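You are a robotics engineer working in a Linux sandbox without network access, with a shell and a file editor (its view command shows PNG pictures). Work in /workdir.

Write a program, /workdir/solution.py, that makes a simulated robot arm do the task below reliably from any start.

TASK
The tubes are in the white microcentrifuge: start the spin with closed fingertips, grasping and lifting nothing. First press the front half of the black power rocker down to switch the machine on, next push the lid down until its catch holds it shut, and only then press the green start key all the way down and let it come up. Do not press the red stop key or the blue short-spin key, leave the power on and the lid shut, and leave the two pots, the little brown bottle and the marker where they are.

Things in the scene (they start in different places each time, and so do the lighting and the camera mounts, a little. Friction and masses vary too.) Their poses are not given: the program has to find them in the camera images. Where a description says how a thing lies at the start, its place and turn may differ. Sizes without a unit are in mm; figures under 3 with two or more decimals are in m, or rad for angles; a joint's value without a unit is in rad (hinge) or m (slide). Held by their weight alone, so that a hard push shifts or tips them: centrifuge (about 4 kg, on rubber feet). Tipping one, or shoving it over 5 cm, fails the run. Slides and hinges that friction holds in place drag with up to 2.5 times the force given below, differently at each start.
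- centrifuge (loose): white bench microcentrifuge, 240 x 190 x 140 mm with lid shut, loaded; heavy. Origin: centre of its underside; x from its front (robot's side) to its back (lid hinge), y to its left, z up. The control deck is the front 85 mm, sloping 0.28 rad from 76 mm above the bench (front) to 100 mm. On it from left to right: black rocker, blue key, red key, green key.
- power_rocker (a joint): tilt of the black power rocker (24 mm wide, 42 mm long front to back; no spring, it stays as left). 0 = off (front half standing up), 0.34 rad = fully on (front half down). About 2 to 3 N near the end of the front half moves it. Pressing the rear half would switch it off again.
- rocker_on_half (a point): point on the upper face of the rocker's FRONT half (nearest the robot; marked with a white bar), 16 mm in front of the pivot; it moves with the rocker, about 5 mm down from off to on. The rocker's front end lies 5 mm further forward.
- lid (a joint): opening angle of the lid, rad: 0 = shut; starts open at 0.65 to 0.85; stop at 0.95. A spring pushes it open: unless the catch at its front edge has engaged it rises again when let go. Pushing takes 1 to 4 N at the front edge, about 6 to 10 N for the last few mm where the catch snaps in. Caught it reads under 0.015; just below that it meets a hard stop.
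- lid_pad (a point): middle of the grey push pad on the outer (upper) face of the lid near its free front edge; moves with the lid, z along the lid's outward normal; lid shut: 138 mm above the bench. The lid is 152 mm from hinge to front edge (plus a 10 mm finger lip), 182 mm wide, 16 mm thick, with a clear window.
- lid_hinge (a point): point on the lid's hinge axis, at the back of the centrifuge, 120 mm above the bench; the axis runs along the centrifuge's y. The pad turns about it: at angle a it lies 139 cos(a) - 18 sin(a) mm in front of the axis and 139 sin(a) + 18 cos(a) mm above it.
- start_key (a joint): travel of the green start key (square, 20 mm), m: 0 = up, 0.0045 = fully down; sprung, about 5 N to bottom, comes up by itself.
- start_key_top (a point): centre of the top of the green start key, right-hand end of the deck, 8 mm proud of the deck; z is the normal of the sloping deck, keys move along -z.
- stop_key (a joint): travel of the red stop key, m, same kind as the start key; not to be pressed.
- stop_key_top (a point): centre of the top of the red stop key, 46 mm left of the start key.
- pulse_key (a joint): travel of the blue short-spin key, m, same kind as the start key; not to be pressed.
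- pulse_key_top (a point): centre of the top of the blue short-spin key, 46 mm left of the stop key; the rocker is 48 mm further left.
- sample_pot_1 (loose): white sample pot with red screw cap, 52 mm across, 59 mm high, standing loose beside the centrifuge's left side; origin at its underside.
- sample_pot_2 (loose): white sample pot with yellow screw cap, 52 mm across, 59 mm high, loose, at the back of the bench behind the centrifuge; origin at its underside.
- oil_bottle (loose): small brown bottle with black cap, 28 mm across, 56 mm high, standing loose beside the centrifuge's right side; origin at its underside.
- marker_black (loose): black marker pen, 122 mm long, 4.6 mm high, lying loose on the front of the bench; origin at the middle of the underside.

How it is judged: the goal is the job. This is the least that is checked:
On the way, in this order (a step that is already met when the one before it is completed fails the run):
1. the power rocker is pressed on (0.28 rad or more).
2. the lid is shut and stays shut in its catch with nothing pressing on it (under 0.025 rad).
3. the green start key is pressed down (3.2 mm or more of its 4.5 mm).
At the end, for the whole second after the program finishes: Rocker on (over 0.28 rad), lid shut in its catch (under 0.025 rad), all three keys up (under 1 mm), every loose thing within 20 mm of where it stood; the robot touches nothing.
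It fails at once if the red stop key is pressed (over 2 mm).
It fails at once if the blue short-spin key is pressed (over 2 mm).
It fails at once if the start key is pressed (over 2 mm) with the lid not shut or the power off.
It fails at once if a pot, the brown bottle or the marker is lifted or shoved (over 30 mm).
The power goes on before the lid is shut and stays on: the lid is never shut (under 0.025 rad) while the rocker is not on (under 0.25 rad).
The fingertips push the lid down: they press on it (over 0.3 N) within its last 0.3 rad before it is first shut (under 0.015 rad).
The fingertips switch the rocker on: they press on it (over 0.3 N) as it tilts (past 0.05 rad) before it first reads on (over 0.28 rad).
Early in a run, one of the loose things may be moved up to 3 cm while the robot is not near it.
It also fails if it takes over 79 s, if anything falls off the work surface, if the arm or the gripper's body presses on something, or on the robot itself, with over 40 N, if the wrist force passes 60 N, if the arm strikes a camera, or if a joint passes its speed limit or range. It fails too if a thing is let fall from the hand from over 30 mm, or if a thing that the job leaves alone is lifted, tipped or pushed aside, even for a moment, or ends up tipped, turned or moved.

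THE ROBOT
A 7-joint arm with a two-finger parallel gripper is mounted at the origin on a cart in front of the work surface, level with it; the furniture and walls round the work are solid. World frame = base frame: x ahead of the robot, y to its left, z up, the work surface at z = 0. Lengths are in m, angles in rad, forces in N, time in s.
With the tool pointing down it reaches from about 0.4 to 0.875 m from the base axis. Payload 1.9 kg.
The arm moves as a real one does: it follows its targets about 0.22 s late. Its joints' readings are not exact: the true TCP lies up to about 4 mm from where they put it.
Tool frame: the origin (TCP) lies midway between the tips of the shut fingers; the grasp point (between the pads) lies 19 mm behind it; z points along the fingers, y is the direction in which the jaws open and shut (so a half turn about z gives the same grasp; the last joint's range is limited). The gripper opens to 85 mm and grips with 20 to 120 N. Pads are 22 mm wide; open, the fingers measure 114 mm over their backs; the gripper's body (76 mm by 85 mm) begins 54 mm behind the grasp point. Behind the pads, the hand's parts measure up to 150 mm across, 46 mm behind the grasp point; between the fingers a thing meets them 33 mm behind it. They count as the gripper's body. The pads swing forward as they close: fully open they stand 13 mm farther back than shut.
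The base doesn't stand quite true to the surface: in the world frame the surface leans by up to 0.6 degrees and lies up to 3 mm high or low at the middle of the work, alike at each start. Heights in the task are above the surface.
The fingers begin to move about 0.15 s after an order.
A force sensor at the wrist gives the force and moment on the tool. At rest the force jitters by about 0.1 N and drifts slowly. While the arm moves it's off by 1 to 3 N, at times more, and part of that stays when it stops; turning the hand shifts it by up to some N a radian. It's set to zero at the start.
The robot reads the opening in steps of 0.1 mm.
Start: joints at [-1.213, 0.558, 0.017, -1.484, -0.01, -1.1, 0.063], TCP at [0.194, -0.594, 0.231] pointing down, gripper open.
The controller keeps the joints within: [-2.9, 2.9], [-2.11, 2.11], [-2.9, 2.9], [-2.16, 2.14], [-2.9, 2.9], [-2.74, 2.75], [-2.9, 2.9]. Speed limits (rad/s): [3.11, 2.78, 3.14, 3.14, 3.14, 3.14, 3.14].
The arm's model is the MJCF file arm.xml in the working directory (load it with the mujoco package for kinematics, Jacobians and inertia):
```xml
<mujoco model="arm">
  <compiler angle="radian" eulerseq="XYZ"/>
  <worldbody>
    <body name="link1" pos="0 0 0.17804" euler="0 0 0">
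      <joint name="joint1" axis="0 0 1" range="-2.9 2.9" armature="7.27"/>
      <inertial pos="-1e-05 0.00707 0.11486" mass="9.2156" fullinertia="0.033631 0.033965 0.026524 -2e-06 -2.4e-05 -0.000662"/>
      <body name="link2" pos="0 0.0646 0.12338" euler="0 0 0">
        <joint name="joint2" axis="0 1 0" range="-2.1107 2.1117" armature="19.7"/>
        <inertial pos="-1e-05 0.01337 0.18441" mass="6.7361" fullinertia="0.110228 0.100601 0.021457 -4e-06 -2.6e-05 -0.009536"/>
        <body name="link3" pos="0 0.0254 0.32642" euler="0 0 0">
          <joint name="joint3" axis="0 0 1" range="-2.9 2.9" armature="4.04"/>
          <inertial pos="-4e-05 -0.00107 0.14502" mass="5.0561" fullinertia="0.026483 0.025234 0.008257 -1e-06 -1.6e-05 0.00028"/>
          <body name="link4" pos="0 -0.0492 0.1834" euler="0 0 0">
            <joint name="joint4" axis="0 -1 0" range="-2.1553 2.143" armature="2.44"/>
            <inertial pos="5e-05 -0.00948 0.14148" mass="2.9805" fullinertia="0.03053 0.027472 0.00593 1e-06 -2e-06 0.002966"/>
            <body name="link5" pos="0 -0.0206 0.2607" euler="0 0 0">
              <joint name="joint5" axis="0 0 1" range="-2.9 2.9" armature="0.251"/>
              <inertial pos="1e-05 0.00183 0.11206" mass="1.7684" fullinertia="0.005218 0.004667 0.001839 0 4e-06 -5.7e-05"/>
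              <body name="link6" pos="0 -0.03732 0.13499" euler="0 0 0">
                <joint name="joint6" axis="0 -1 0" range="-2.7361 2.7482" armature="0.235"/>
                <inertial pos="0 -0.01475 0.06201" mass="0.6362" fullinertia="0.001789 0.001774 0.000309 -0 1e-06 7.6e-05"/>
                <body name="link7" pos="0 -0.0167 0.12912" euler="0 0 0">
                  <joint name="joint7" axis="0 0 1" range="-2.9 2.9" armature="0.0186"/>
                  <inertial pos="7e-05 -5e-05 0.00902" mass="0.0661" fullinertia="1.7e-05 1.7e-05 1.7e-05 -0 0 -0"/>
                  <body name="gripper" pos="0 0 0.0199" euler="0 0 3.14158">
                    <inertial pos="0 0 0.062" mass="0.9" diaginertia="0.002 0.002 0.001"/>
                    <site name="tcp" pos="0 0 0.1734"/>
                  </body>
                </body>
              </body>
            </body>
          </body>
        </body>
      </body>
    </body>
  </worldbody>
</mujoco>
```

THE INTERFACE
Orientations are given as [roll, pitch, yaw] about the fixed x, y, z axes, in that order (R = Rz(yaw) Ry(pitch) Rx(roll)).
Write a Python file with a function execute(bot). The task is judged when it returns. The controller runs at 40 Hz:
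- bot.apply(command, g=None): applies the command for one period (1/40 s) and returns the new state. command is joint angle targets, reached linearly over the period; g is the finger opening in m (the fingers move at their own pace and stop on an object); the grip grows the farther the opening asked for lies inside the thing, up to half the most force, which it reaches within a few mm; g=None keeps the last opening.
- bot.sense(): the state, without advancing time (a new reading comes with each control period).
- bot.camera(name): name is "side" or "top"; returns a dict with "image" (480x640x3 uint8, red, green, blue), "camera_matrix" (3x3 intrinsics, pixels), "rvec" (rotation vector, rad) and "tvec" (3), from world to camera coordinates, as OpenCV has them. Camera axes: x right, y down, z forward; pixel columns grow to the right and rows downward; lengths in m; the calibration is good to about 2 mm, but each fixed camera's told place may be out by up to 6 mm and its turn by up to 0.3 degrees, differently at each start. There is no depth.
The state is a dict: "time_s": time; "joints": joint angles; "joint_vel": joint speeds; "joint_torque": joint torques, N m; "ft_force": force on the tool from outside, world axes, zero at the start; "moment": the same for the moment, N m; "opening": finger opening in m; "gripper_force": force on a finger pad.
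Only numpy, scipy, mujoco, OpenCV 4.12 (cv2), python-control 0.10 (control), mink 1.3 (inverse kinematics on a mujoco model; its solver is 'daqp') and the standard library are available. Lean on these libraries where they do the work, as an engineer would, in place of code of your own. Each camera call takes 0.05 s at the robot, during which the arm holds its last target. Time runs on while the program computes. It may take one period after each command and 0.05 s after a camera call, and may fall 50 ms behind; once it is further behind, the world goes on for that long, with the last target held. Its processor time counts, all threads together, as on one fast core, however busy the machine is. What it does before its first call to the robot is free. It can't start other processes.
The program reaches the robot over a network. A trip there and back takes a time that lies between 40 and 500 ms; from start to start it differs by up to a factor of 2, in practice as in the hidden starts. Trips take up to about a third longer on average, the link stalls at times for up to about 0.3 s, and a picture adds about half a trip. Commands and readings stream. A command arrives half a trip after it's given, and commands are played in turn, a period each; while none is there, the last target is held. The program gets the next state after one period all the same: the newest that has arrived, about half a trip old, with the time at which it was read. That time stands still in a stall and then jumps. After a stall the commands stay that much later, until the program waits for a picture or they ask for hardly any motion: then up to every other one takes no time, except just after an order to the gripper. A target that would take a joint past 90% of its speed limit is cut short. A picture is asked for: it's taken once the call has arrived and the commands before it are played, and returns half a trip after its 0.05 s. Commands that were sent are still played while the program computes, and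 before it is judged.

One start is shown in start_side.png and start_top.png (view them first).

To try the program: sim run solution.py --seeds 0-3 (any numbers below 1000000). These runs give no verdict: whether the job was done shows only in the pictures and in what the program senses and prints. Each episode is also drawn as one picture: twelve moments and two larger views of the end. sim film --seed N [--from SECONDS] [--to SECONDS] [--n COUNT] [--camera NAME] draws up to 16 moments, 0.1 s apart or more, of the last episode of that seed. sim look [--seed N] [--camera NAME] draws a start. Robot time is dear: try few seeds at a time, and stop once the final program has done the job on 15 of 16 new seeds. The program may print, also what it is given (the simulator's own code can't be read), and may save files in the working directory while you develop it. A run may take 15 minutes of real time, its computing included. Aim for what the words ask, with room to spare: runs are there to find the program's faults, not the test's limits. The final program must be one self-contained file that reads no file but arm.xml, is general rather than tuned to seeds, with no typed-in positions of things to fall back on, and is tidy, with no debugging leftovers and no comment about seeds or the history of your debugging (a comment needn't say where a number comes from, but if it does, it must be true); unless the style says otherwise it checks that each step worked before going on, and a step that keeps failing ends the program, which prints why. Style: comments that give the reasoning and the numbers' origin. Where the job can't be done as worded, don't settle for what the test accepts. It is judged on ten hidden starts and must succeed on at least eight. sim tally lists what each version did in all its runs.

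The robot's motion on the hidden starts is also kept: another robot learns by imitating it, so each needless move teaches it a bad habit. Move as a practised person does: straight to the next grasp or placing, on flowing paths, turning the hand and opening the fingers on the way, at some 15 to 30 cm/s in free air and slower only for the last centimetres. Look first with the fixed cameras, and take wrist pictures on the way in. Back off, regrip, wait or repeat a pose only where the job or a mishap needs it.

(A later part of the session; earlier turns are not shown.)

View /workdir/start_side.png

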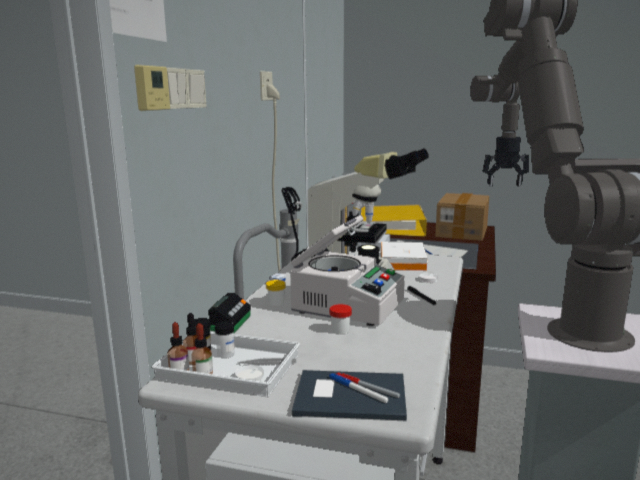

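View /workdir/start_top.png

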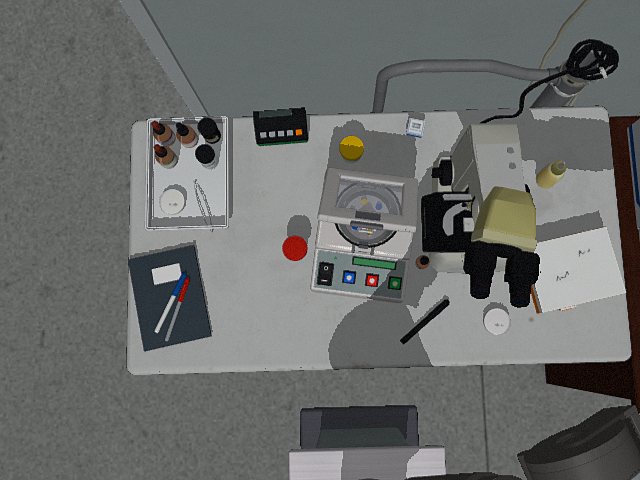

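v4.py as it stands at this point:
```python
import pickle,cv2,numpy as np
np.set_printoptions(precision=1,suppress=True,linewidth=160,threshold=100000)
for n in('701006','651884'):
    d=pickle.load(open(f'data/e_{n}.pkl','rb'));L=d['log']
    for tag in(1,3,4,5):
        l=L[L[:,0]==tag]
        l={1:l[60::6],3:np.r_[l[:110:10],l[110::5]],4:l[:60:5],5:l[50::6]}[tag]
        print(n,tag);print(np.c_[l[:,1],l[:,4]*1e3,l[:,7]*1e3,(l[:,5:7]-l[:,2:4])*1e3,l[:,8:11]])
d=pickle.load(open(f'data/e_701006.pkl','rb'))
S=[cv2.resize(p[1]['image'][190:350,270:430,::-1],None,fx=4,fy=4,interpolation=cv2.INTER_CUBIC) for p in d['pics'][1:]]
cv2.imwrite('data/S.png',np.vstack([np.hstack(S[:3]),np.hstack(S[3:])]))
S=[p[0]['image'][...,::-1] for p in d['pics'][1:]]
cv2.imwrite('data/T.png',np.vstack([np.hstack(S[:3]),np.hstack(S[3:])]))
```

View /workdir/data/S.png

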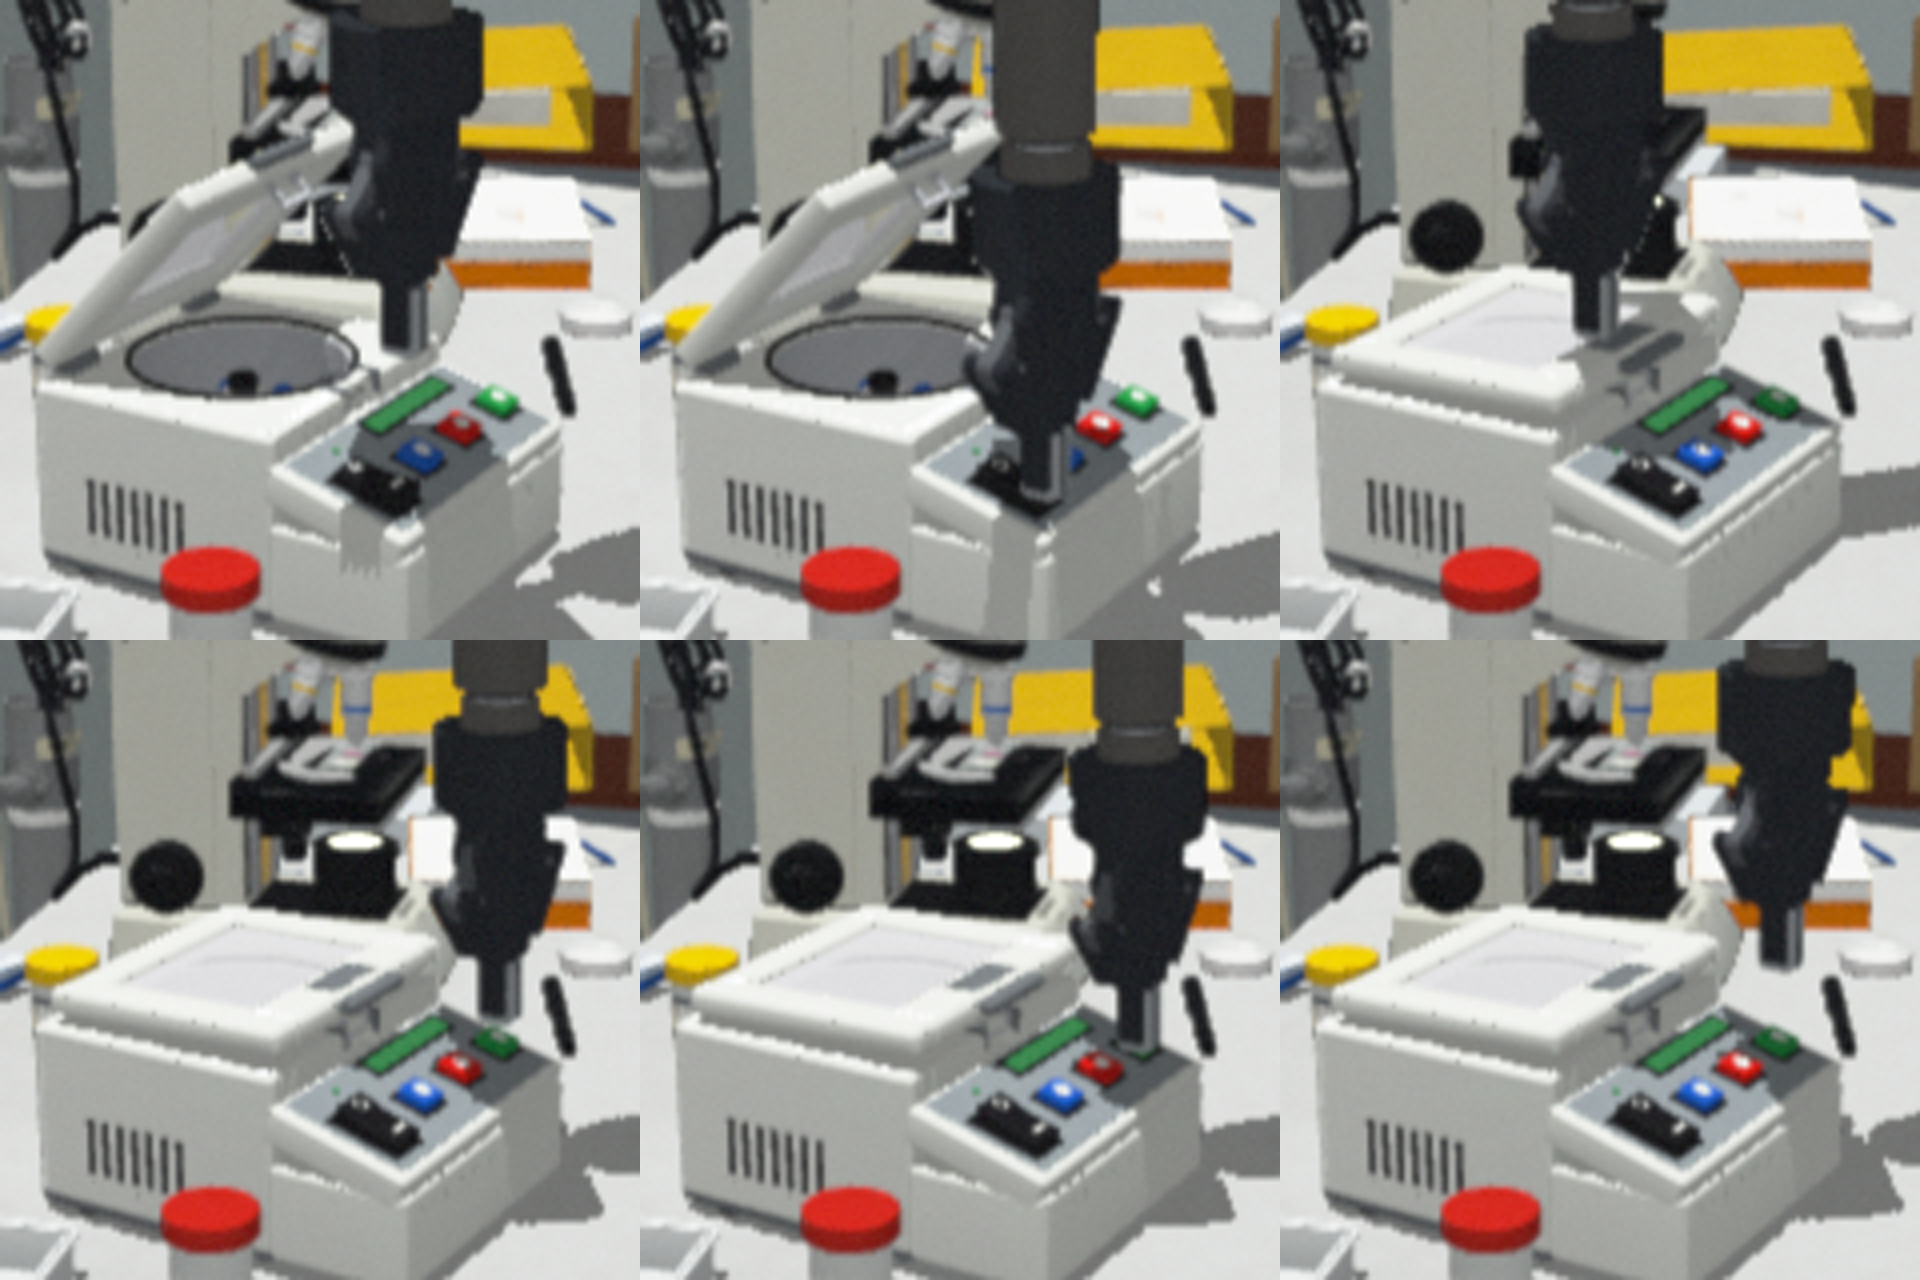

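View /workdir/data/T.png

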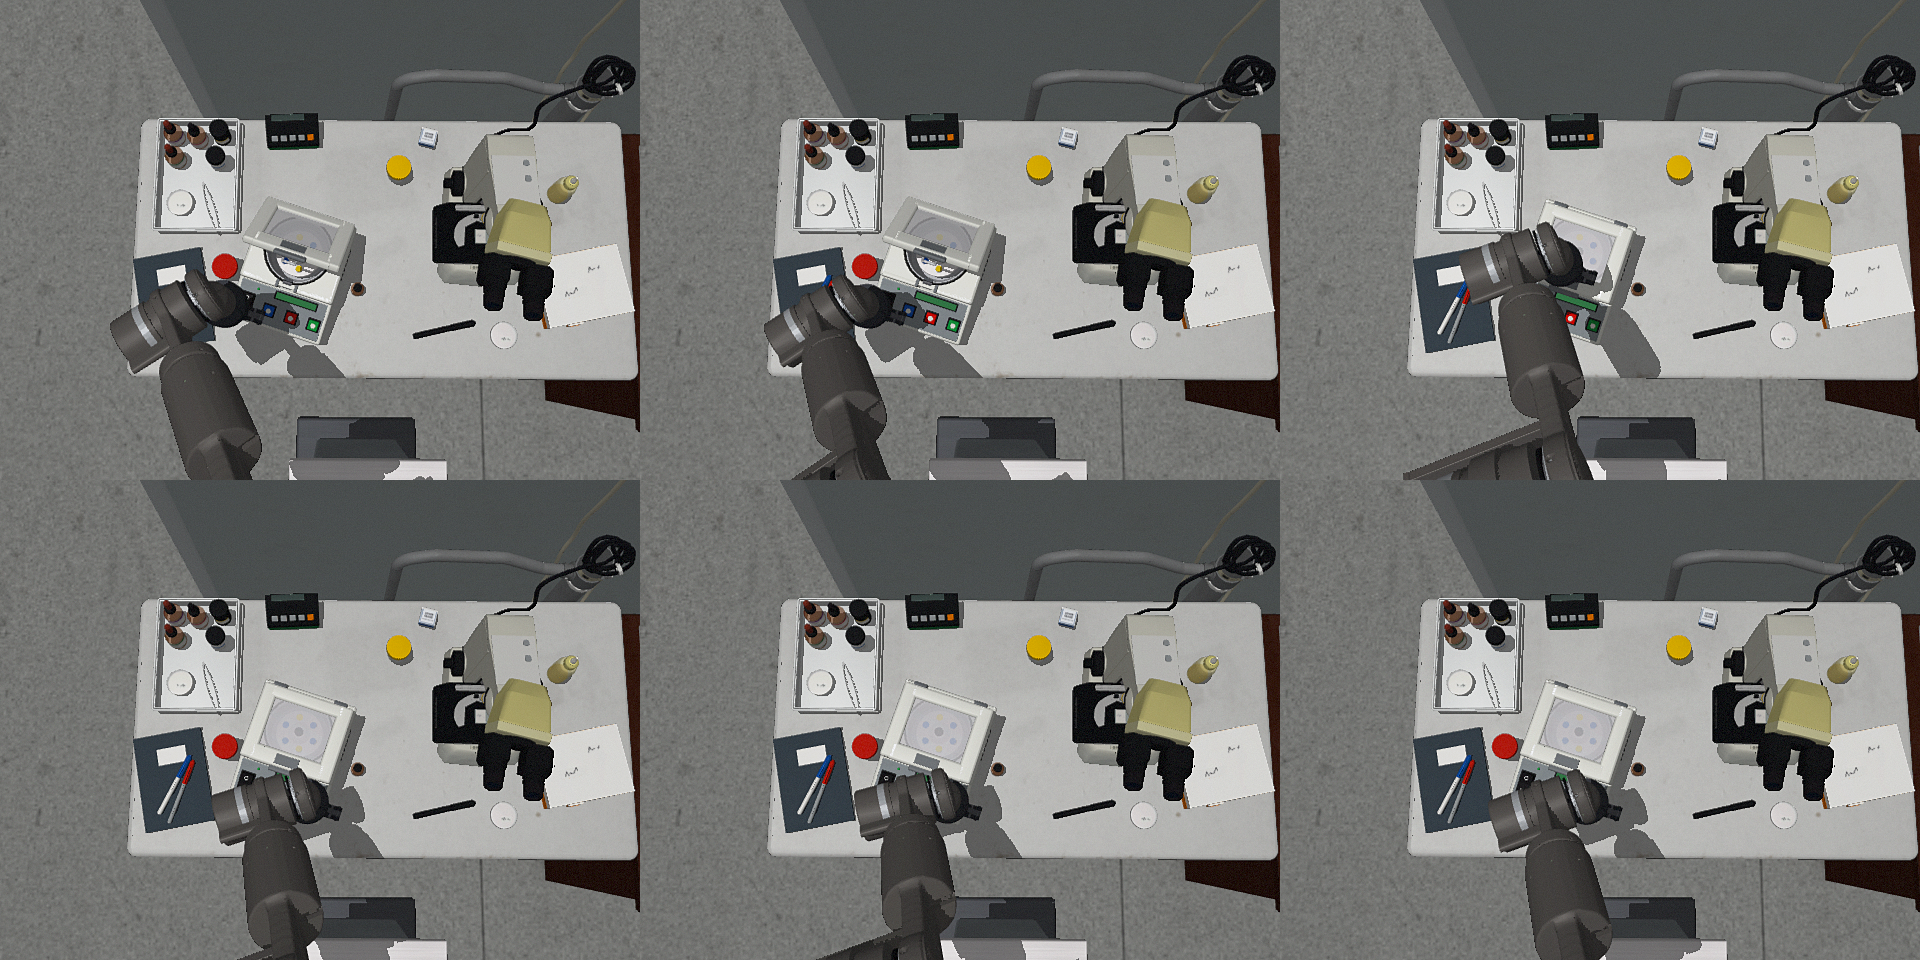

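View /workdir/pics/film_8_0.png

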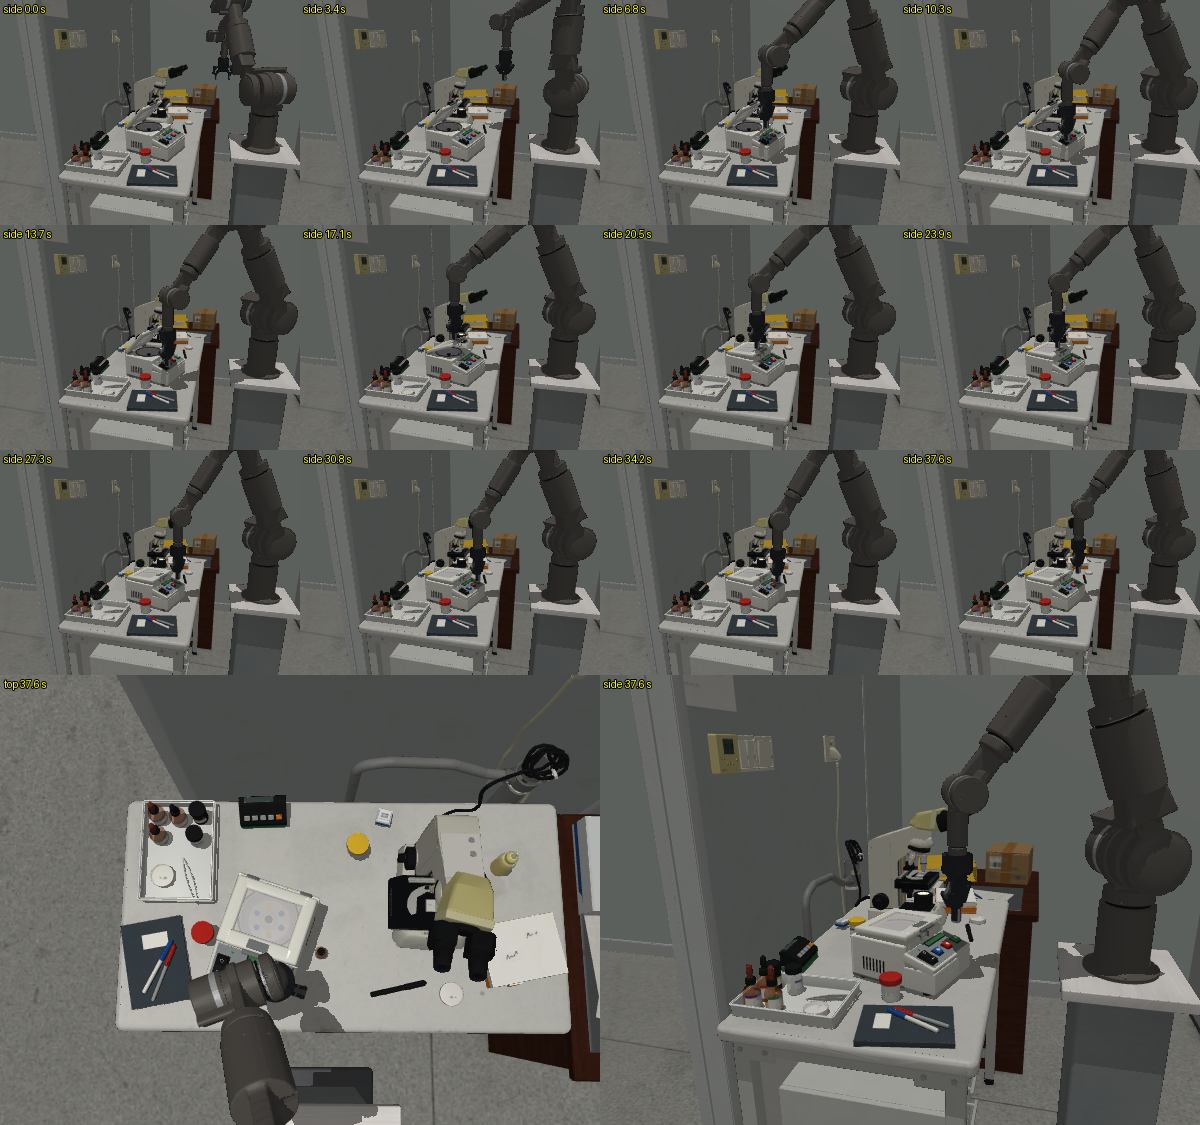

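```bash
cd /workdir; cat > solution.py <<'E'
"""Start the microcentrifuge with shut fingertips: rocker on, lid shut, start key.

The three coloured keys give the machine's pose in the fixed cameras. Each of the
three parts is then pushed until the wrist feels its travel and its hard stop.

"Machine frame": origin on the bench under the red key, x to the back, y to the
left, z up. Lengths are in m, angles in rad, forces in N.
"""
import itertools
from collections import deque, namedtuple

import cv2
import mink
import mujoco
import numpy as np
from scipy.interpolate import BSpline
from scipy.ndimage import map_coordinates
from scipy.spatial.transform import Rotation

DT = 1 / 40
UP = np.array([0.0, 0.0, 1.0])
TRIES = 3

# The machine, from the task's description.
DECK_SLOPE = 0.28
KEY_PITCH = 0.046
ROCKER_Y = KEY_PITCH + 0.048
HINGE_Z = 0.120
PAD = (0.139, 0.018)        # on the lid: (from the hinge, outward)
LID_STOP = 0.95
# The machine, measured in top pictures rectified to its frame.
KEY_Z = 0.094               # 8 mm proud of the deck, 47 mm before its 100 mm high end
PIVOT_X = 0.002
CENTRE_Y = 0.026
HINGE_X = 0.203
BOWL_X, BOWL_RADIUS = 0.128, 0.066
ROCKER_Z = 0.0955           # TCP height at which the wrist felt the rocker in trials

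# The hand points down with its jaws across the machine, so that its slim side faces
# the lid. On a slope it touches with an edge, half a pad's width from the TCP.
TIP_EDGE = 0.011

FREE_SPEED = 0.28
NEAR_SPEED = 0.15
LID_SPEED = 0.12
ACCELERATION = 0.6

# Measured: against a hard stop the force grows 12.5 N per mm of target, and it is
# read 0.5 to 0.8 s after the command. A force threshold alone would overshoot, so the
# target never goes more than LEAD (16 N) past the nearest place the stop could be.
LEAD = 0.0013
STOP_RISE = 5.0             # rise above the part's own resistance that marks its stop
JAM_FORCE = 35.0            # give up here, well short of the wrist's 60 N
GAP = 0.004                 # a press starts this far before the expected touch

# speed: of the slow push; touch: force that marks the first touch; free: travel from
# there that is sure to be free of the stop; onset: travel over which the part's own
# resistance builds up, so that a rise in force is not yet the stop.
Stroke = namedtuple("Stroke", "speed touch free onset")
ROCKER_STROKE = Stroke(speed=0.010, touch=1.2, free=0.0035, onset=0.0015)
CATCH_STROKE = Stroke(speed=0.016, touch=3.0, free=0.0070, onset=0.0050)
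KEY_STROKE = Stroke(speed=0.010, touch=1.2, free=0.0040, onset=0.0032)


class StepFailed(Exception):
    """A step could not be done; the message says why."""


def unit(v):
    return v / np.linalg.norm(v)


# ---------------------------------------------------------------- seeing

class View:
    """One picture with its camera's geometry; `shift` (pixels) corrects the aim."""

    def __init__(self, shot, shift=(0.0, 0.0)):
        self.image = shot["image"]
        self.grey = cv2.cvtColor(self.image, cv2.COLOR_RGB2GRAY)
        self.K = np.array(shot["camera_matrix"], float)
        self.K[:2, 2] += shift
        self.R = cv2.Rodrigues(np.asarray(shot["rvec"], float))[0]
        self.eye = -self.R.T @ np.ravel(shot["tvec"])

    def project(self, points):
        p = (np.asarray(points) - self.eye) @ (self.K @ self.R).T
        return p[..., :2] / p[..., 2:]

    def at_height(self, pixels, z):
        """The world points at height z that are seen at the pixels (n x 2)."""
        rays = np.c_[pixels, np.ones(len(pixels))] @ np.linalg.inv(self.K @ self.R).T
        return self.eye + rays * (z - self.eye[2]) / rays[:, 2:]

    def brightness(self, points):
        u, v = self.project(points).T
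        return map_coordinates(self.grey, [v, u], output=float, order=1)

    def key_pixels(self):
        """Centres of the blue, red and green key: the three blobs in an even row."""
        planes = cv2.split(self.image)
        blobs = []
        for c in (2, 0, 1):
            # A colour's share of the brightness stays the same in a shadow.
            excess = cv2.subtract(planes[c], cv2.max(planes[c - 1], planes[c - 2]))
            mask = (excess > planes[c] // 4) & (excess > 14)
            outlines, _ = cv2.findContours(mask.view(np.uint8), cv2.RETR_EXTERNAL,
                                           cv2.CHAIN_APPROX_NONE)
            # The hull takes in the key's white dot; a key covers 30 to 110 pixels.
            hulls = [cv2.moments(cv2.convexHull(o)) for o in outlines if len(o) > 10]
            blobs.append([(m["m10"] / m["m00"], m["m01"] / m["m00"])
                          for m in hulls if 15 < m["m00"] < 180])
        rows = np.array(list(itertools.product(*blobs))).reshape(-1, 3, 2)
        points = self.at_height(rows.reshape(-1, 2), KEY_Z).reshape(-1, 3, 3)
        blue, red, green = points.transpose(1, 0, 2)
        misfit = (np.abs(np.linalg.norm(blue - green, axis=1) - 2 * KEY_PITCH)
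                  + np.linalg.norm((blue + green) / 2 - red, axis=1))
        return rows[misfit.argmin()] if np.any(misfit < 0.014) else None


class Machine:
    """The centrifuge's pose, from its blue, red and green key in the world."""

    def __init__(self, keys):
        left = keys[0] - keys[2]
        self.yaw = np.arctan2(-left[0], left[1])
        self.origin = keys.mean(axis=0) - KEY_Z * UP

    def turned(self, vectors):
        return Rotation.from_euler("z", self.yaw).apply(vectors)

    def world(self, points):
        return self.origin + self.turned(points)


def on_lid(angle, along, outward, left=0.0):
    """Machine-frame place of a point of the lid, for one or many opening angles."""
    c, s = np.cos(angle), np.sin(angle)
    return np.stack([HINGE_X - along * c + outward * s,
                     np.full_like(c, CENTRE_Y + left),
                     HINGE_Z + along * s + outward * c], axis=-1)


class Eyes:
    """What the two fixed cameras tell about the machine."""

    def __init__(self, bot):
        self.bot = bot
        self.shift = np.zeros(2)
        top, pixels = self.find_keys("top")
        keys = top.at_height(pixels, KEY_Z)
        self.lid_angle = self.measure_lid(top, Machine(keys))

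        # The cameras' mounting errors are alike in size and independent: across the
        # side camera's line of sight, where both measure well, take their mean.
        side, self.pixels = self.find_keys("side")
        self.across = unit(np.cross(keys[1] - side.eye, UP))
        apart = (side.at_height(self.pixels, KEY_Z) - keys).mean(axis=0) @ self.across
        self.keys = keys + self.across * apart / 2
        self.machine = Machine(self.keys)

        # Aim the side camera's model at the keys for all later pictures.
        self.shift = (self.pixels - side.project(self.keys)).mean(axis=0)
        side.K[:2, 2] += self.shift
        self.open_rim = self.rim_brightness(side)

    def find_keys(self, camera):
        for _ in range(TRIES):
            view = View(self.bot.camera(camera), self.shift)
            pixels = view.key_pixels()
            if pixels is not None:
                return view, pixels
        raise StepFailed(f"the {camera} camera does not show the centrifuge's keys")

    @staticmethod
    def measure_lid(top, machine):
        """The angle at which the grey pad and lip stand out most from the white lid."""
        angles = np.arange(0.60, LID_STOP, 0.005)

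        def band(alongs, outward, lefts):
            return np.mean([top.brightness(machine.world(on_lid(angles, a, outward, y)))
                            for a in alongs for y in lefts], axis=0)

        middle, pad_rows = (-0.015, 0.0, 0.015), PAD[0] + np.array([-0.007, 0.0, 0.007])
        grey = band(pad_rows, PAD[1], middle) + band([0.158], 0.010, middle)
        white = band(pad_rows, PAD[1], (-0.04, 0.04)) + band([0.151], 0.015, middle)
        return angles[np.argmax(white / grey)]

    def look_again(self):
        """Follow the machine if it has been moved since the first look."""
        side, pixels = self.find_keys("side")
        if np.linalg.norm((pixels - self.pixels).mean(axis=0)) > 0.7:   # above pixel noise
            self.keys += side.at_height(pixels, KEY_Z) - side.at_height(self.pixels, KEY_Z)
            self.pixels = pixels
            self.machine = Machine(self.keys)

    def rim_brightness(self, side):
        """Grey level of the darkest pixels about the rear half of the bowl's rim."""
        turn, radius = np.meshgrid(np.linspace(-1.5, 1.5, 40),
                                   BOWL_RADIUS + np.linspace(-0.012, 0.006, 10))
        ring = np.stack([BOWL_X + radius * np.cos(turn), CENTRE_Y + radius * np.sin(turn),
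                         np.full_like(turn, HINGE_Z)], axis=-1).reshape(-1, 3)
        return np.percentile(side.brightness(self.machine.world(ring)), 10)

    def lid_is_down(self):
        """The white lid, when down, hides the bowl's black rim from the side camera."""
        side = View(self.bot.camera("side"), self.shift)
        return self.rim_brightness(side) > 1.5 * self.open_rim


# ---------------------------------------------------------------- moving

def timed_curve(corners, limits, end_speed):
    """Points, a period apart, of a smooth curve that rounds off the corners.

    Also returns the share of the way done at each. `limits` are the speed limits
    near each corner; the curve starts from rest and ends at `end_speed`.
    """
    degree = min(3, len(corners) - 1)
    knots = np.r_[np.zeros(degree), np.linspace(0, 1, len(corners) - degree + 1),
                  np.ones(degree)]
    spline = BSpline(knots, np.c_[corners, limits], degree)
    u = np.linspace(0, 1, 500)
    samples, d1, d2 = spline(u), spline(u, 1)[:, :3], spline(u, 2)[:, :3]
    ds = np.linalg.norm(np.diff(samples[:, :3], axis=0), axis=1)
    radius = np.linalg.norm(d1, axis=1) ** 3 / (np.linalg.norm(np.cross(d1, d2), axis=1) + 1e-15)
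    v = np.clip(np.sqrt(ACCELERATION * radius), 0.005, samples[:, 3])
    v[0], v[-1] = 0.0, end_speed
    # v^2 may change by at most 2 a s over a distance s, forwards and backwards.
    s = np.r_[0, np.cumsum(ds)]
    gain = 2 * ACCELERATION * s
    v2 = np.minimum(np.minimum.accumulate(v ** 2 - gain) + gain,
                    np.minimum.accumulate((v ** 2 + gain)[::-1])[::-1] - gain)
    v = np.sqrt(np.maximum(v2, 0))
    t = np.r_[0, np.cumsum(2 * ds / (v[:-1] + v[1:]))]
    ticks = np.linspace(0, t[-1], int(np.ceil(t[-1] / DT)) + 1)[1:]
    return spline(np.interp(ticks, t, u))[:, :3], np.interp(ticks, t, s) / s[-1]


class Arm:
    """Streams fingertip targets to the robot, the hand down and the fingers shut."""

    def __init__(self, bot):
        model = mujoco.MjModel.from_xml_path("arm.xml")
        self.commanded = mink.Configuration(model)
        self.measured = mink.Configuration(model)
        # The deck lies at the inner edge of the reach. Position outweighs orientation,
        # so where the elbow can fold no further the hand leans a little instead.
        self.tool = mink.FrameTask("tcp", "site", position_cost=100.0, orientation_cost=1.0)
        elbow_up = mink.PostureTask(model, cost=[0, 0, 1.0, 0, 0, 0, 0])
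        elbow_up.set_target(np.zeros(7))
        self.tasks = [self.tool, elbow_up]
        self.limits = [mink.ConfigurationLimit(model, gain=0.1, min_distance_from_limits=0.035)]

        self.bot = bot
        self.state = bot.sense()
        self.commanded.update(self.state["joints"])
        start = self.commanded.get_transform_frame_to_world("tcp", "site")
        self.target = start.translation()
        self.yaw = start.rotation().compute_yaw_radians()

    def tip(self):
        self.measured.update(self.state["joints"])
        return self.measured.get_transform_frame_to_world("tcp", "site").translation()

    def step(self, target):
        self.target = target
        self.tool.set_target(mink.SE3.from_rotation_and_translation(
            mink.SO3.from_rpy_radians(np.pi, 0.0, self.yaw), target))
        for _ in range(2):
            velocity = mink.solve_ik(self.commanded, self.tasks, DT, "daqp",
                                     damping=0.5, limits=self.limits)
            self.commanded.integrate_inplace(velocity, DT)
        self.state = self.bot.apply(self.commanded.q, 0.0)

    def move(self, corners, limits, yaw=None, end_speed=0.0):
        """Sweep past the corners to the last one, turning the hand on the way."""
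        limits = np.broadcast_to(limits, len(corners))
        points, shares = timed_curve(np.vstack([self.target, corners]),
                                     np.r_[limits[0], limits], end_speed)
        first_yaw = self.yaw
        turn = 0.0 if yaw is None else yaw - first_yaw
        for point, share in zip(points, shares):
            self.yaw = first_yaw + turn * share * (2 - share)   # eases out before arrival
            self.step(point)

    def press(self, direction, stroke):
        """Push on from GAP before a part until its hard stop is felt.

        Returns the TCP's places at the first touch and at the stop, None for either
        that was not felt.
        """
        start, sent = self.target, 0.0
        unloaded = deque([-self.state["ft_force"] @ direction], maxlen=8)
        touch, touch_depth, resistance = None, None, np.inf
        for _ in range(int(8.0 / DT)):      # several times what a press takes
            tip = self.tip()
            depth = (tip - start) @ direction
            reading = -self.state["ft_force"] @ direction
            if depth < 0:
                # The lagging arm is still on its way in: learn the sensor's offset.
                unloaded.append(reading)
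            force = reading - np.median(unloaded)
            if force > JAM_FORCE:
                break

            if touch is not None and depth > touch_depth + stroke.onset:
                resistance = min(resistance, force)
                if force > resistance + STOP_RISE:
                    return touch, tip
                if depth > touch_depth + 3 * stroke.free:   # no part travels this far
                    break
            elif force < stroke.touch:
                # A force that does not last was no touch, except that of the catch,
                # which lets go late in its onset.
                if touch is None or depth < touch_depth + stroke.onset / 2:
                    touch = None
                    if depth > 2.2 * GAP:
                        break
            elif touch is None:
                touch, touch_depth = tip, depth

            if touch is None:
                nearest_stop = max(depth, 0.0) + stroke.free
            else:
                nearest_stop = max(depth, touch_depth + stroke.free)
            # Closing a quarter of the room per period brakes smoothly.
            sent += np.clip((nearest_stop + LEAD - sent) / 4, 0.0, stroke.speed * DT)
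            self.step(start + sent * direction)
        return touch, None


# ---------------------------------------------------------------- the job

# The fingertips' rear edge goes 14 mm before the pivot: 7 mm from the rocker's end, and
# as far from where the lever gets too short.
ROCKER_AIM = np.array([PIVOT_X - 0.014 - TIP_EDGE, ROCKER_Y, ROCKER_Z])
# Their rear edge goes to the middle of the green key.
KEY_AIM = np.array([0.001 - TIP_EDGE, -KEY_PITCH, KEY_Z])


def approach(arm, machine):
    """Swing round to above the rocker, high enough for the side camera to see the keys."""
    hover = machine.world(ROCKER_AIM) + 0.075 * UP
    # The microscope's eyepieces overhang the way, to 0.45 m from the base axis in the
    # pictures. The hand passes them about 0.34 m from the axis, where it has to be
    # 0.3 m high for the elbow to fold that far.
    first, last = np.arctan2(arm.target[1], arm.target[0]), np.arctan2(hover[1], hover[0])
    tucked = [[0.35 * np.cos(b), 0.35 * np.sin(b), 0.30]
              for b in np.linspace(first + 0.35, max(last - 0.45, -0.15), 3)]
    arm.move([*tucked, hover + 0.07 * UP, hover], FREE_SPEED, yaw=machine.yaw)


def switch_on(arm, machine):
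    """Press the rocker's front half; its felt height corrects the machine's."""
    aim, highest = ROCKER_AIM.copy(), -np.inf
    corners = []
    for _ in range(TRIES):
        ready = machine.world(aim) + GAP * UP
        arm.move([*corners, ready + 0.025 * UP, ready], NEAR_SPEED, yaw=machine.yaw,
                 end_speed=ROCKER_STROKE.speed)
        touch, stop = arm.press(-UP, ROCKER_STROKE)
        if touch is not None:
            highest = max(highest, touch[2])
        # Only the front half gives way by millimetres before it stops.
        if stop is not None and 0.0025 < highest - stop[2] < 0.010:
            machine.origin[2] = highest - ROCKER_Z
            return
        # No touch: the fingers passed its front end. No travel: too near the pivot.
        missed = touch is None or highest - arm.tip()[2] >= 0.010
        aim[0] += 0.007 if missed else -0.007
        corners = [arm.target + 0.025 * UP]
    raise StepFailed("the power rocker did not tilt to its stop")


def push_lid(arm, machine, angle):
    """Rise from the deck over the lid's lip and push the pad round its arc.

    Returns whether the catch and then the hard stop were felt.
    """
    # The catch is felt from 9 mm above the shut position.
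    angles = np.linspace(angle, (0.009 + GAP) / PAD[0], 9)
    # The fingertips' front edge bears on the pad's front half, so that they lie on the
    # pad when the lid is level.
    arc = on_lid(angles, PAD[0] + 0.004, PAD[1]) + [TIP_EDGE, 0, 0]
    lip = on_lid(angle, 0.162, 0.016)
    over = [lip + [-0.045, 0.010, 0.025], [arc[0, 0] + 0.004, CENTRE_Y, lip[2] + 0.028]]
    arm.move([arm.target + 0.04 * UP, *machine.world([*over, *arc])],
             [FREE_SPEED] * 3 + [LID_SPEED] * len(arc), end_speed=CATCH_STROKE.speed)
    # Near shut the pad moves down and a little forward, as it lies above the hinge.
    _, stop = arm.press(machine.turned(unit(on_lid(0.0, *PAD) - on_lid(angles[-1], *PAD))),
                        CATCH_STROKE)
    return stop is not None


def deck_normal(machine):
    return machine.turned([-np.sin(DECK_SLOPE), 0.0, np.cos(DECK_SLOPE)])


def shut_lid(arm, eyes):
    """Latch the lid, go on to the start key, and see from there that it stayed down."""
    machine, angle = eyes.machine, eyes.lid_angle
    key, normal = machine.world(KEY_AIM), deck_normal(machine)
    for _ in range(TRIES):
        felt_stop = push_lid(arm, machine, angle)
        arm.move([arm.target + 0.03 * UP, key + 0.085 * normal, key + GAP * normal], FREE_SPEED)
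        down = eyes.lid_is_down()
        if down and felt_stop:
            return
        # A lid that rose may be as high as its stop; one that is down needs a short push.
        angle = 0.2 if down else LID_STOP
    raise StepFailed("the lid did not stay in its catch")


def press_start(arm, machine):
    """Press the green key along its own axis until it bottoms."""
    key, normal = machine.world(KEY_AIM), deck_normal(machine)
    for attempt in range(TRIES):
        if attempt:
            # Further back, the flat of the fingertips covers more of the key.
            key = key + 0.004 * np.cross(machine.turned([0.0, 1.0, 0.0]), normal)
            arm.move([arm.target + 0.025 * normal, key + 0.015 * normal, key + GAP * normal],
                     NEAR_SPEED, end_speed=KEY_STROKE.speed)
        _, stop = arm.press(-normal, KEY_STROKE)
        if stop is not None:
            return
    raise StepFailed("the start key was not felt to go down to its stop")


def execute(bot):
    arm = Arm(bot)
    try:
        eyes = Eyes(bot)
    except StepFailed as failure:
        print(f"Not started: {failure}.")
        return
    try:
        approach(arm, eyes.machine)
        eyes.look_again()
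        switch_on(arm, eyes.machine)
        shut_lid(arm, eyes)
        press_start(arm, eyes.machine)
        print("Spin started: power on, lid latched, start key pressed to its stop.")
    except StepFailed as failure:
        print(f"Stopped: {failure}.")
    # Let the key come up and leave the hand clear of the machine.
    arm.move([arm.target + 0.04 * deck_normal(eyes.machine)], NEAR_SPEED)
E
cat > mkdev.sh <<'E'
# solution + passive logging (+ optional extra patch file)
cat solution.py - $1 > dev.py <<'P'

import pickle as _pk
_ex=execute;_D=dict(log=[],pics=[],press=[],rim=[])
_st=Arm.step;_pr=Arm.press;_rb=Eyes.rim_brightness;_la=Eyes.look_again
def _step(s,t):
    _st(s,t);_D['log'].append(np.r_[s.state['time_s'],t,s.tip(),s.state['ft_force'],s.commanded.q,s.state['joints']])
def _press(s,d,k):
    i=len(_D['log']);p=s.target;a,b=_pr(s,d,k);_D['press'].append((i,len(_D['log']),p,d,a,b))
    print('press t=%.1f dur %.1f'%(s.state['time_s'],(len(_D['log'])-i)*DT),'touch',None if a is None else 'z %.1f depth %.1f'%(a[2]*1e3,(a-p)@d*1e3),'travel',None if b is None else '%.1f'%((b-a)@d*1e3));return a,b
def _rim(s,v):
    r=_rb(s,v);_D['rim'].append(round(r));return r
def _look(s,*a):
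    o=s.machine.origin.copy();_la(s,*a);_D['m']=(s.machine.origin.copy(),s.machine.yaw,s.shift,s.lid_angle);print('pose',o.round(3),'yaw %.2f lid %.2f'%(s.machine.yaw,s.lid_angle),'moved',((s.machine.origin-o)*1e3).round(1))
Arm.step=_step;Arm.press=_press;Eyes.rim_brightness=_rim;Eyes.look_again=_look
class _B:
    def __init__(s,b):s.b=b;s.apply=b.apply;s.sense=b.sense
    def camera(s,n):
        c=s.b.camera(n);_D['pics'].append((n,c,len(_D['log']),s.b.sense()));return c
def execute(bot):
    b=_B(bot);_ex(b);t=bot.sense()['time_s'];b.camera('top');b.camera('top');b.camera('side')
    n='data/r_%d.pkl'%abs(_D['pics'][0][1]['tvec'][0]*1e8);print('rim',_D['rim'],'end %.1f'%t,n);_pk.dump(_D,open(n,'wb'))
P
E
cat > plot.py <<'E'
import pickle,re,cv2,numpy as np,matplotlib;matplotlib.use('Agg');import matplotlib.pyplot as P
F=re.findall(r'data/r_\d+.pkl',open('out.txt').read());f,A=P.subplots(len(F),5,figsize=(19,2.3*len(F)),squeeze=False);I=[]
for n,a in zip(F,A):
    D=pickle.load(open(n,'rb'));L=np.array(D['log'])
    for (i,j,p,d,t,s),x in zip(D['press'][:3],a):
        l=L[i:j+40];x.plot((l[:,4:7]-p)@d*1e3,-l[:,7:10]@d,'.-');x.set_xlim(-6,17);x.grid()
        for q in(t,s):
            if q is not None:x.axvline((q-p)@d*1e3,c='r')
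    a[3].plot(L[:,0],L[:,7:10]);a[4].plot(L[1:,0],np.linalg.norm(np.diff(L[:,1:4],axis=0),axis=1)*40,'k');a[4].plot(L[1:,0],np.diff(L[:,10:17],axis=0)*40,lw=.5)
    o=D['m'][0];row=[]
    for k in(2,-1):
        c=D['pics'][k][1];u,v=cv2.projectPoints(o+[0,0,.094],c['rvec'],c['tvec'],c['camera_matrix'],None)[0].ravel().astype(int)
        row.append(cv2.resize(c['image'][v-50:v+30,u-85:u+35,::-1],None,fx=4,fy=4,interpolation=cv2.INTER_CUBIC))
    I.append(np.hstack(row))
P.tight_layout();P.savefig('data/p.png',dpi=95)
if len(I)%2:I.append(I[0]*0)
cv2.imwrite('data/S.png',np.vstack([np.hstack(I[i:i+2]) for i in range(0,len(I),2)]))
E
cat > off.py <<'E'
from solution import *
import pickle,time
d=pickle.load(open('data/s1.pkl','rb'));I=[]
for s in range(100,130):
    t=View(dict(d['top'],image=cv2.imread(f'looks/top_{s}.png')[...,::-1].copy()));v=View(dict(d['side'],image=cv2.imread(f'looks/side_{s}.png')[...,::-1].copy()))
    t0=time.process_time();p=t.key_pixels();q=v.key_pixels();k=t.at_height(p,KEY_Z);m=Machine(k);a=Eyes.measure_lid(t,m)
    print(s,m.origin.round(3),round(m.yaw,2),round(a,3),None if q is None else round(Machine(v.at_height(q,KEY_Z)).yaw,2),round(time.process_time()-t0,3))
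    u=t.project(m.world(on_lid(a,*PAD)));c=u.round().astype(int);im=cv2.resize(t.image[c[1]-25:c[1]+26,c[0]-30:c[0]+31,::-1],None,fx=4,fy=4);cv2.circle(im,(122,102),3,(0,0,255),-1);I.append(im)
cv2.imwrite('data/T.png',np.vstack([np.hstack(I[i:i+6]) for i in range(0,30,6)]))
# dry run of the paths
import matplotlib;matplotlib.use('Agg');import matplotlib.pyplot as P
class B:
    def __init__(s):s.q=d['s']['joints'];s.Q=[]
    def sense(s):return dict(joints=s.q,ft_force=np.zeros(3))
    def apply(s,q,g):s.q=q;s.Q.append(q);X.append(arm.target);return s.sense()
f,A=P.subplots(2,3,figsize=(18,11));A=A.ravel()
for n,(x,y,yaw,a) in enumerate([(.43,-.01,0,.65),(.42,.03,-.65,.85),(.52,.2,.45,.75)]):
    X=[];b=B();arm=Arm(b);m.origin=np.array([x,y,0]);m.yaw=yaw
    def pr(dr,st):
        p=arm.target
        for s in np.linspace(0,GAP+st.free+.002,30):arm.step(p+dr*s)
        print('err',(arm.tip()-arm.target).round(4),arm.measured.get_transform_frame_to_world('tcp','site').rotation().as_matrix()[:,2].round(2));return p+dr*GAP,arm.target
    arm.press=pr
    class E:machine=m;lid_angle=a;lid_is_down=lambda:True
    approach(arm,m);k=len(X);switch_on(arm,m);shut_lid(arm,E);press_start(arm,m);X=np.array(X);A[0].plot(X[:,0],X[:,1],'.')
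    l=Rotation.from_euler('z',-yaw).apply(X[k:]-m.origin);A[1].plot(l[:,0],l[:,2],'.',c=f'C{n}');o=np.array([on_lid(g,*p) for g in(a,0.) for p in[(0,0),(.162,0),(.162,.016),(0,.016),(0,0)]]);A[1].plot(o[:,0],o[:,2],c=f'C{n}')
    A[3+n].plot(np.diff(b.Q,axis=0)*40);A[2].plot(np.array(b.Q)[:,3])
A[0].plot([.425,.41],[-.168,-.24],'ko');A[0].axis('equal');A[1].axis('equal');A[0].grid();A[1].grid();P.tight_layout();P.savefig('data/p.png',dpi=90)
E
python3 off.py
```

View /workdir/data/T.png

View /workdir/data/p.png

```text
100 [0.467 0.046 0.   ] -0.64 0.845 -0.65 0.015
101 [0.501 0.014 0.   ] 0.37 0.68 0.42 0.008
102 [0.489 0.038 0.   ] -0.51 0.74 -0.55 0.01
103 [0.424 0.018 0.   ] -0.17 0.81 -0.15 0.013
104 [0.417 0.051 0.   ] -0.17 0.72 -0.18 0.008
105 [0.483 0.053 0.   ] 0.08 0.705 0.04 0.01
106 [0.431 0.08  0.   ] -0.16 0.865 -0.19 0.009
107 [ 0.443 -0.036  0.   ] -0.07 0.74 -0.07 0.007
108 [0.434 0.115 0.   ] -0.38 0.68 -0.37 0.008
109 [0.476 0.091 0.   ] -0.47 0.785 -0.52 0.006
110 [0.417 0.055 0.   ] 0.29 0.695 0.33 0.008
111 [0.388 0.094 0.   ] 0.01 0.805 -0.04 0.008
112 [0.463 0.038 0.   ] -0.23 0.65 -0.28 0.009
113 [ 0.476 -0.006  0.   ] 0.4 0.68 0.41 0.006
114 [0.486 0.005 0.   ] -0.3 0.75 -0.27 0.008
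115 [0.406 0.106 0.   ] 0.0 0.64 0.01 0.009
116 [0.404 0.048 0.   ] 0.03 0.75 0.05 0.008
117 [0.511 0.033 0.   ] -0.54 0.7 -0.55 0.007
118 [0.475 0.078 0.   ] -0.11 0.73 -0.12 0.007
119 [0.463 0.071 0.   ] -0.48 0.785 -0.54 0.01
120 [ 0.496 -0.017  0.   ] 0.25 0.73 0.23 0.008
121 [0.463 0.112 0.   ] -0.26 0.76 -0.29 0.008
122 [0.412 0.006 0.   ] -0.13 0.815 -0.14 0.007
123 [0.461 0.051 0.   ] 0.22 0.655 0.23 0.008
124 [0.45  0.027 0.   ] -0.25 0.765 -0.25 0.008
125 [0.432 0.044 0.   ] 0.01 0.625 0.02 0.008
126 [0.451 0.018 0.   ] 0.35 0.65 0.32 0.007
127 [ 0.493 -0.059  0.   ] 0.11 0.68 0.12 0.008
128 [0.466 0.024 0.   ] -0.26 0.65 -0.29 0.008
129 [ 0.417 -0.035  0.   ] 0.03 0.805 0.06 0.007
err [0. 0. 0.] [-0.07  0.01 -1.  ]
err [ 0. -0.  0.] [-0.  0. -1.]
err [ 0. -0.  0.] [-0.04  0.02 -1.  ]
err [0. 0. 0.] [-0. -0. -1.]
err [ 0. -0.  0.] [-0.  0. -1.]
err [ 0. -0.  0.] [-0.15  0.04 -0.99]
err [0. 0. 0.] [-0. -0. -1.]
err [0. 0. 0.] [-0. -0. -1.]
err [0. 0. 0.] [-0. -0. -1.]
```

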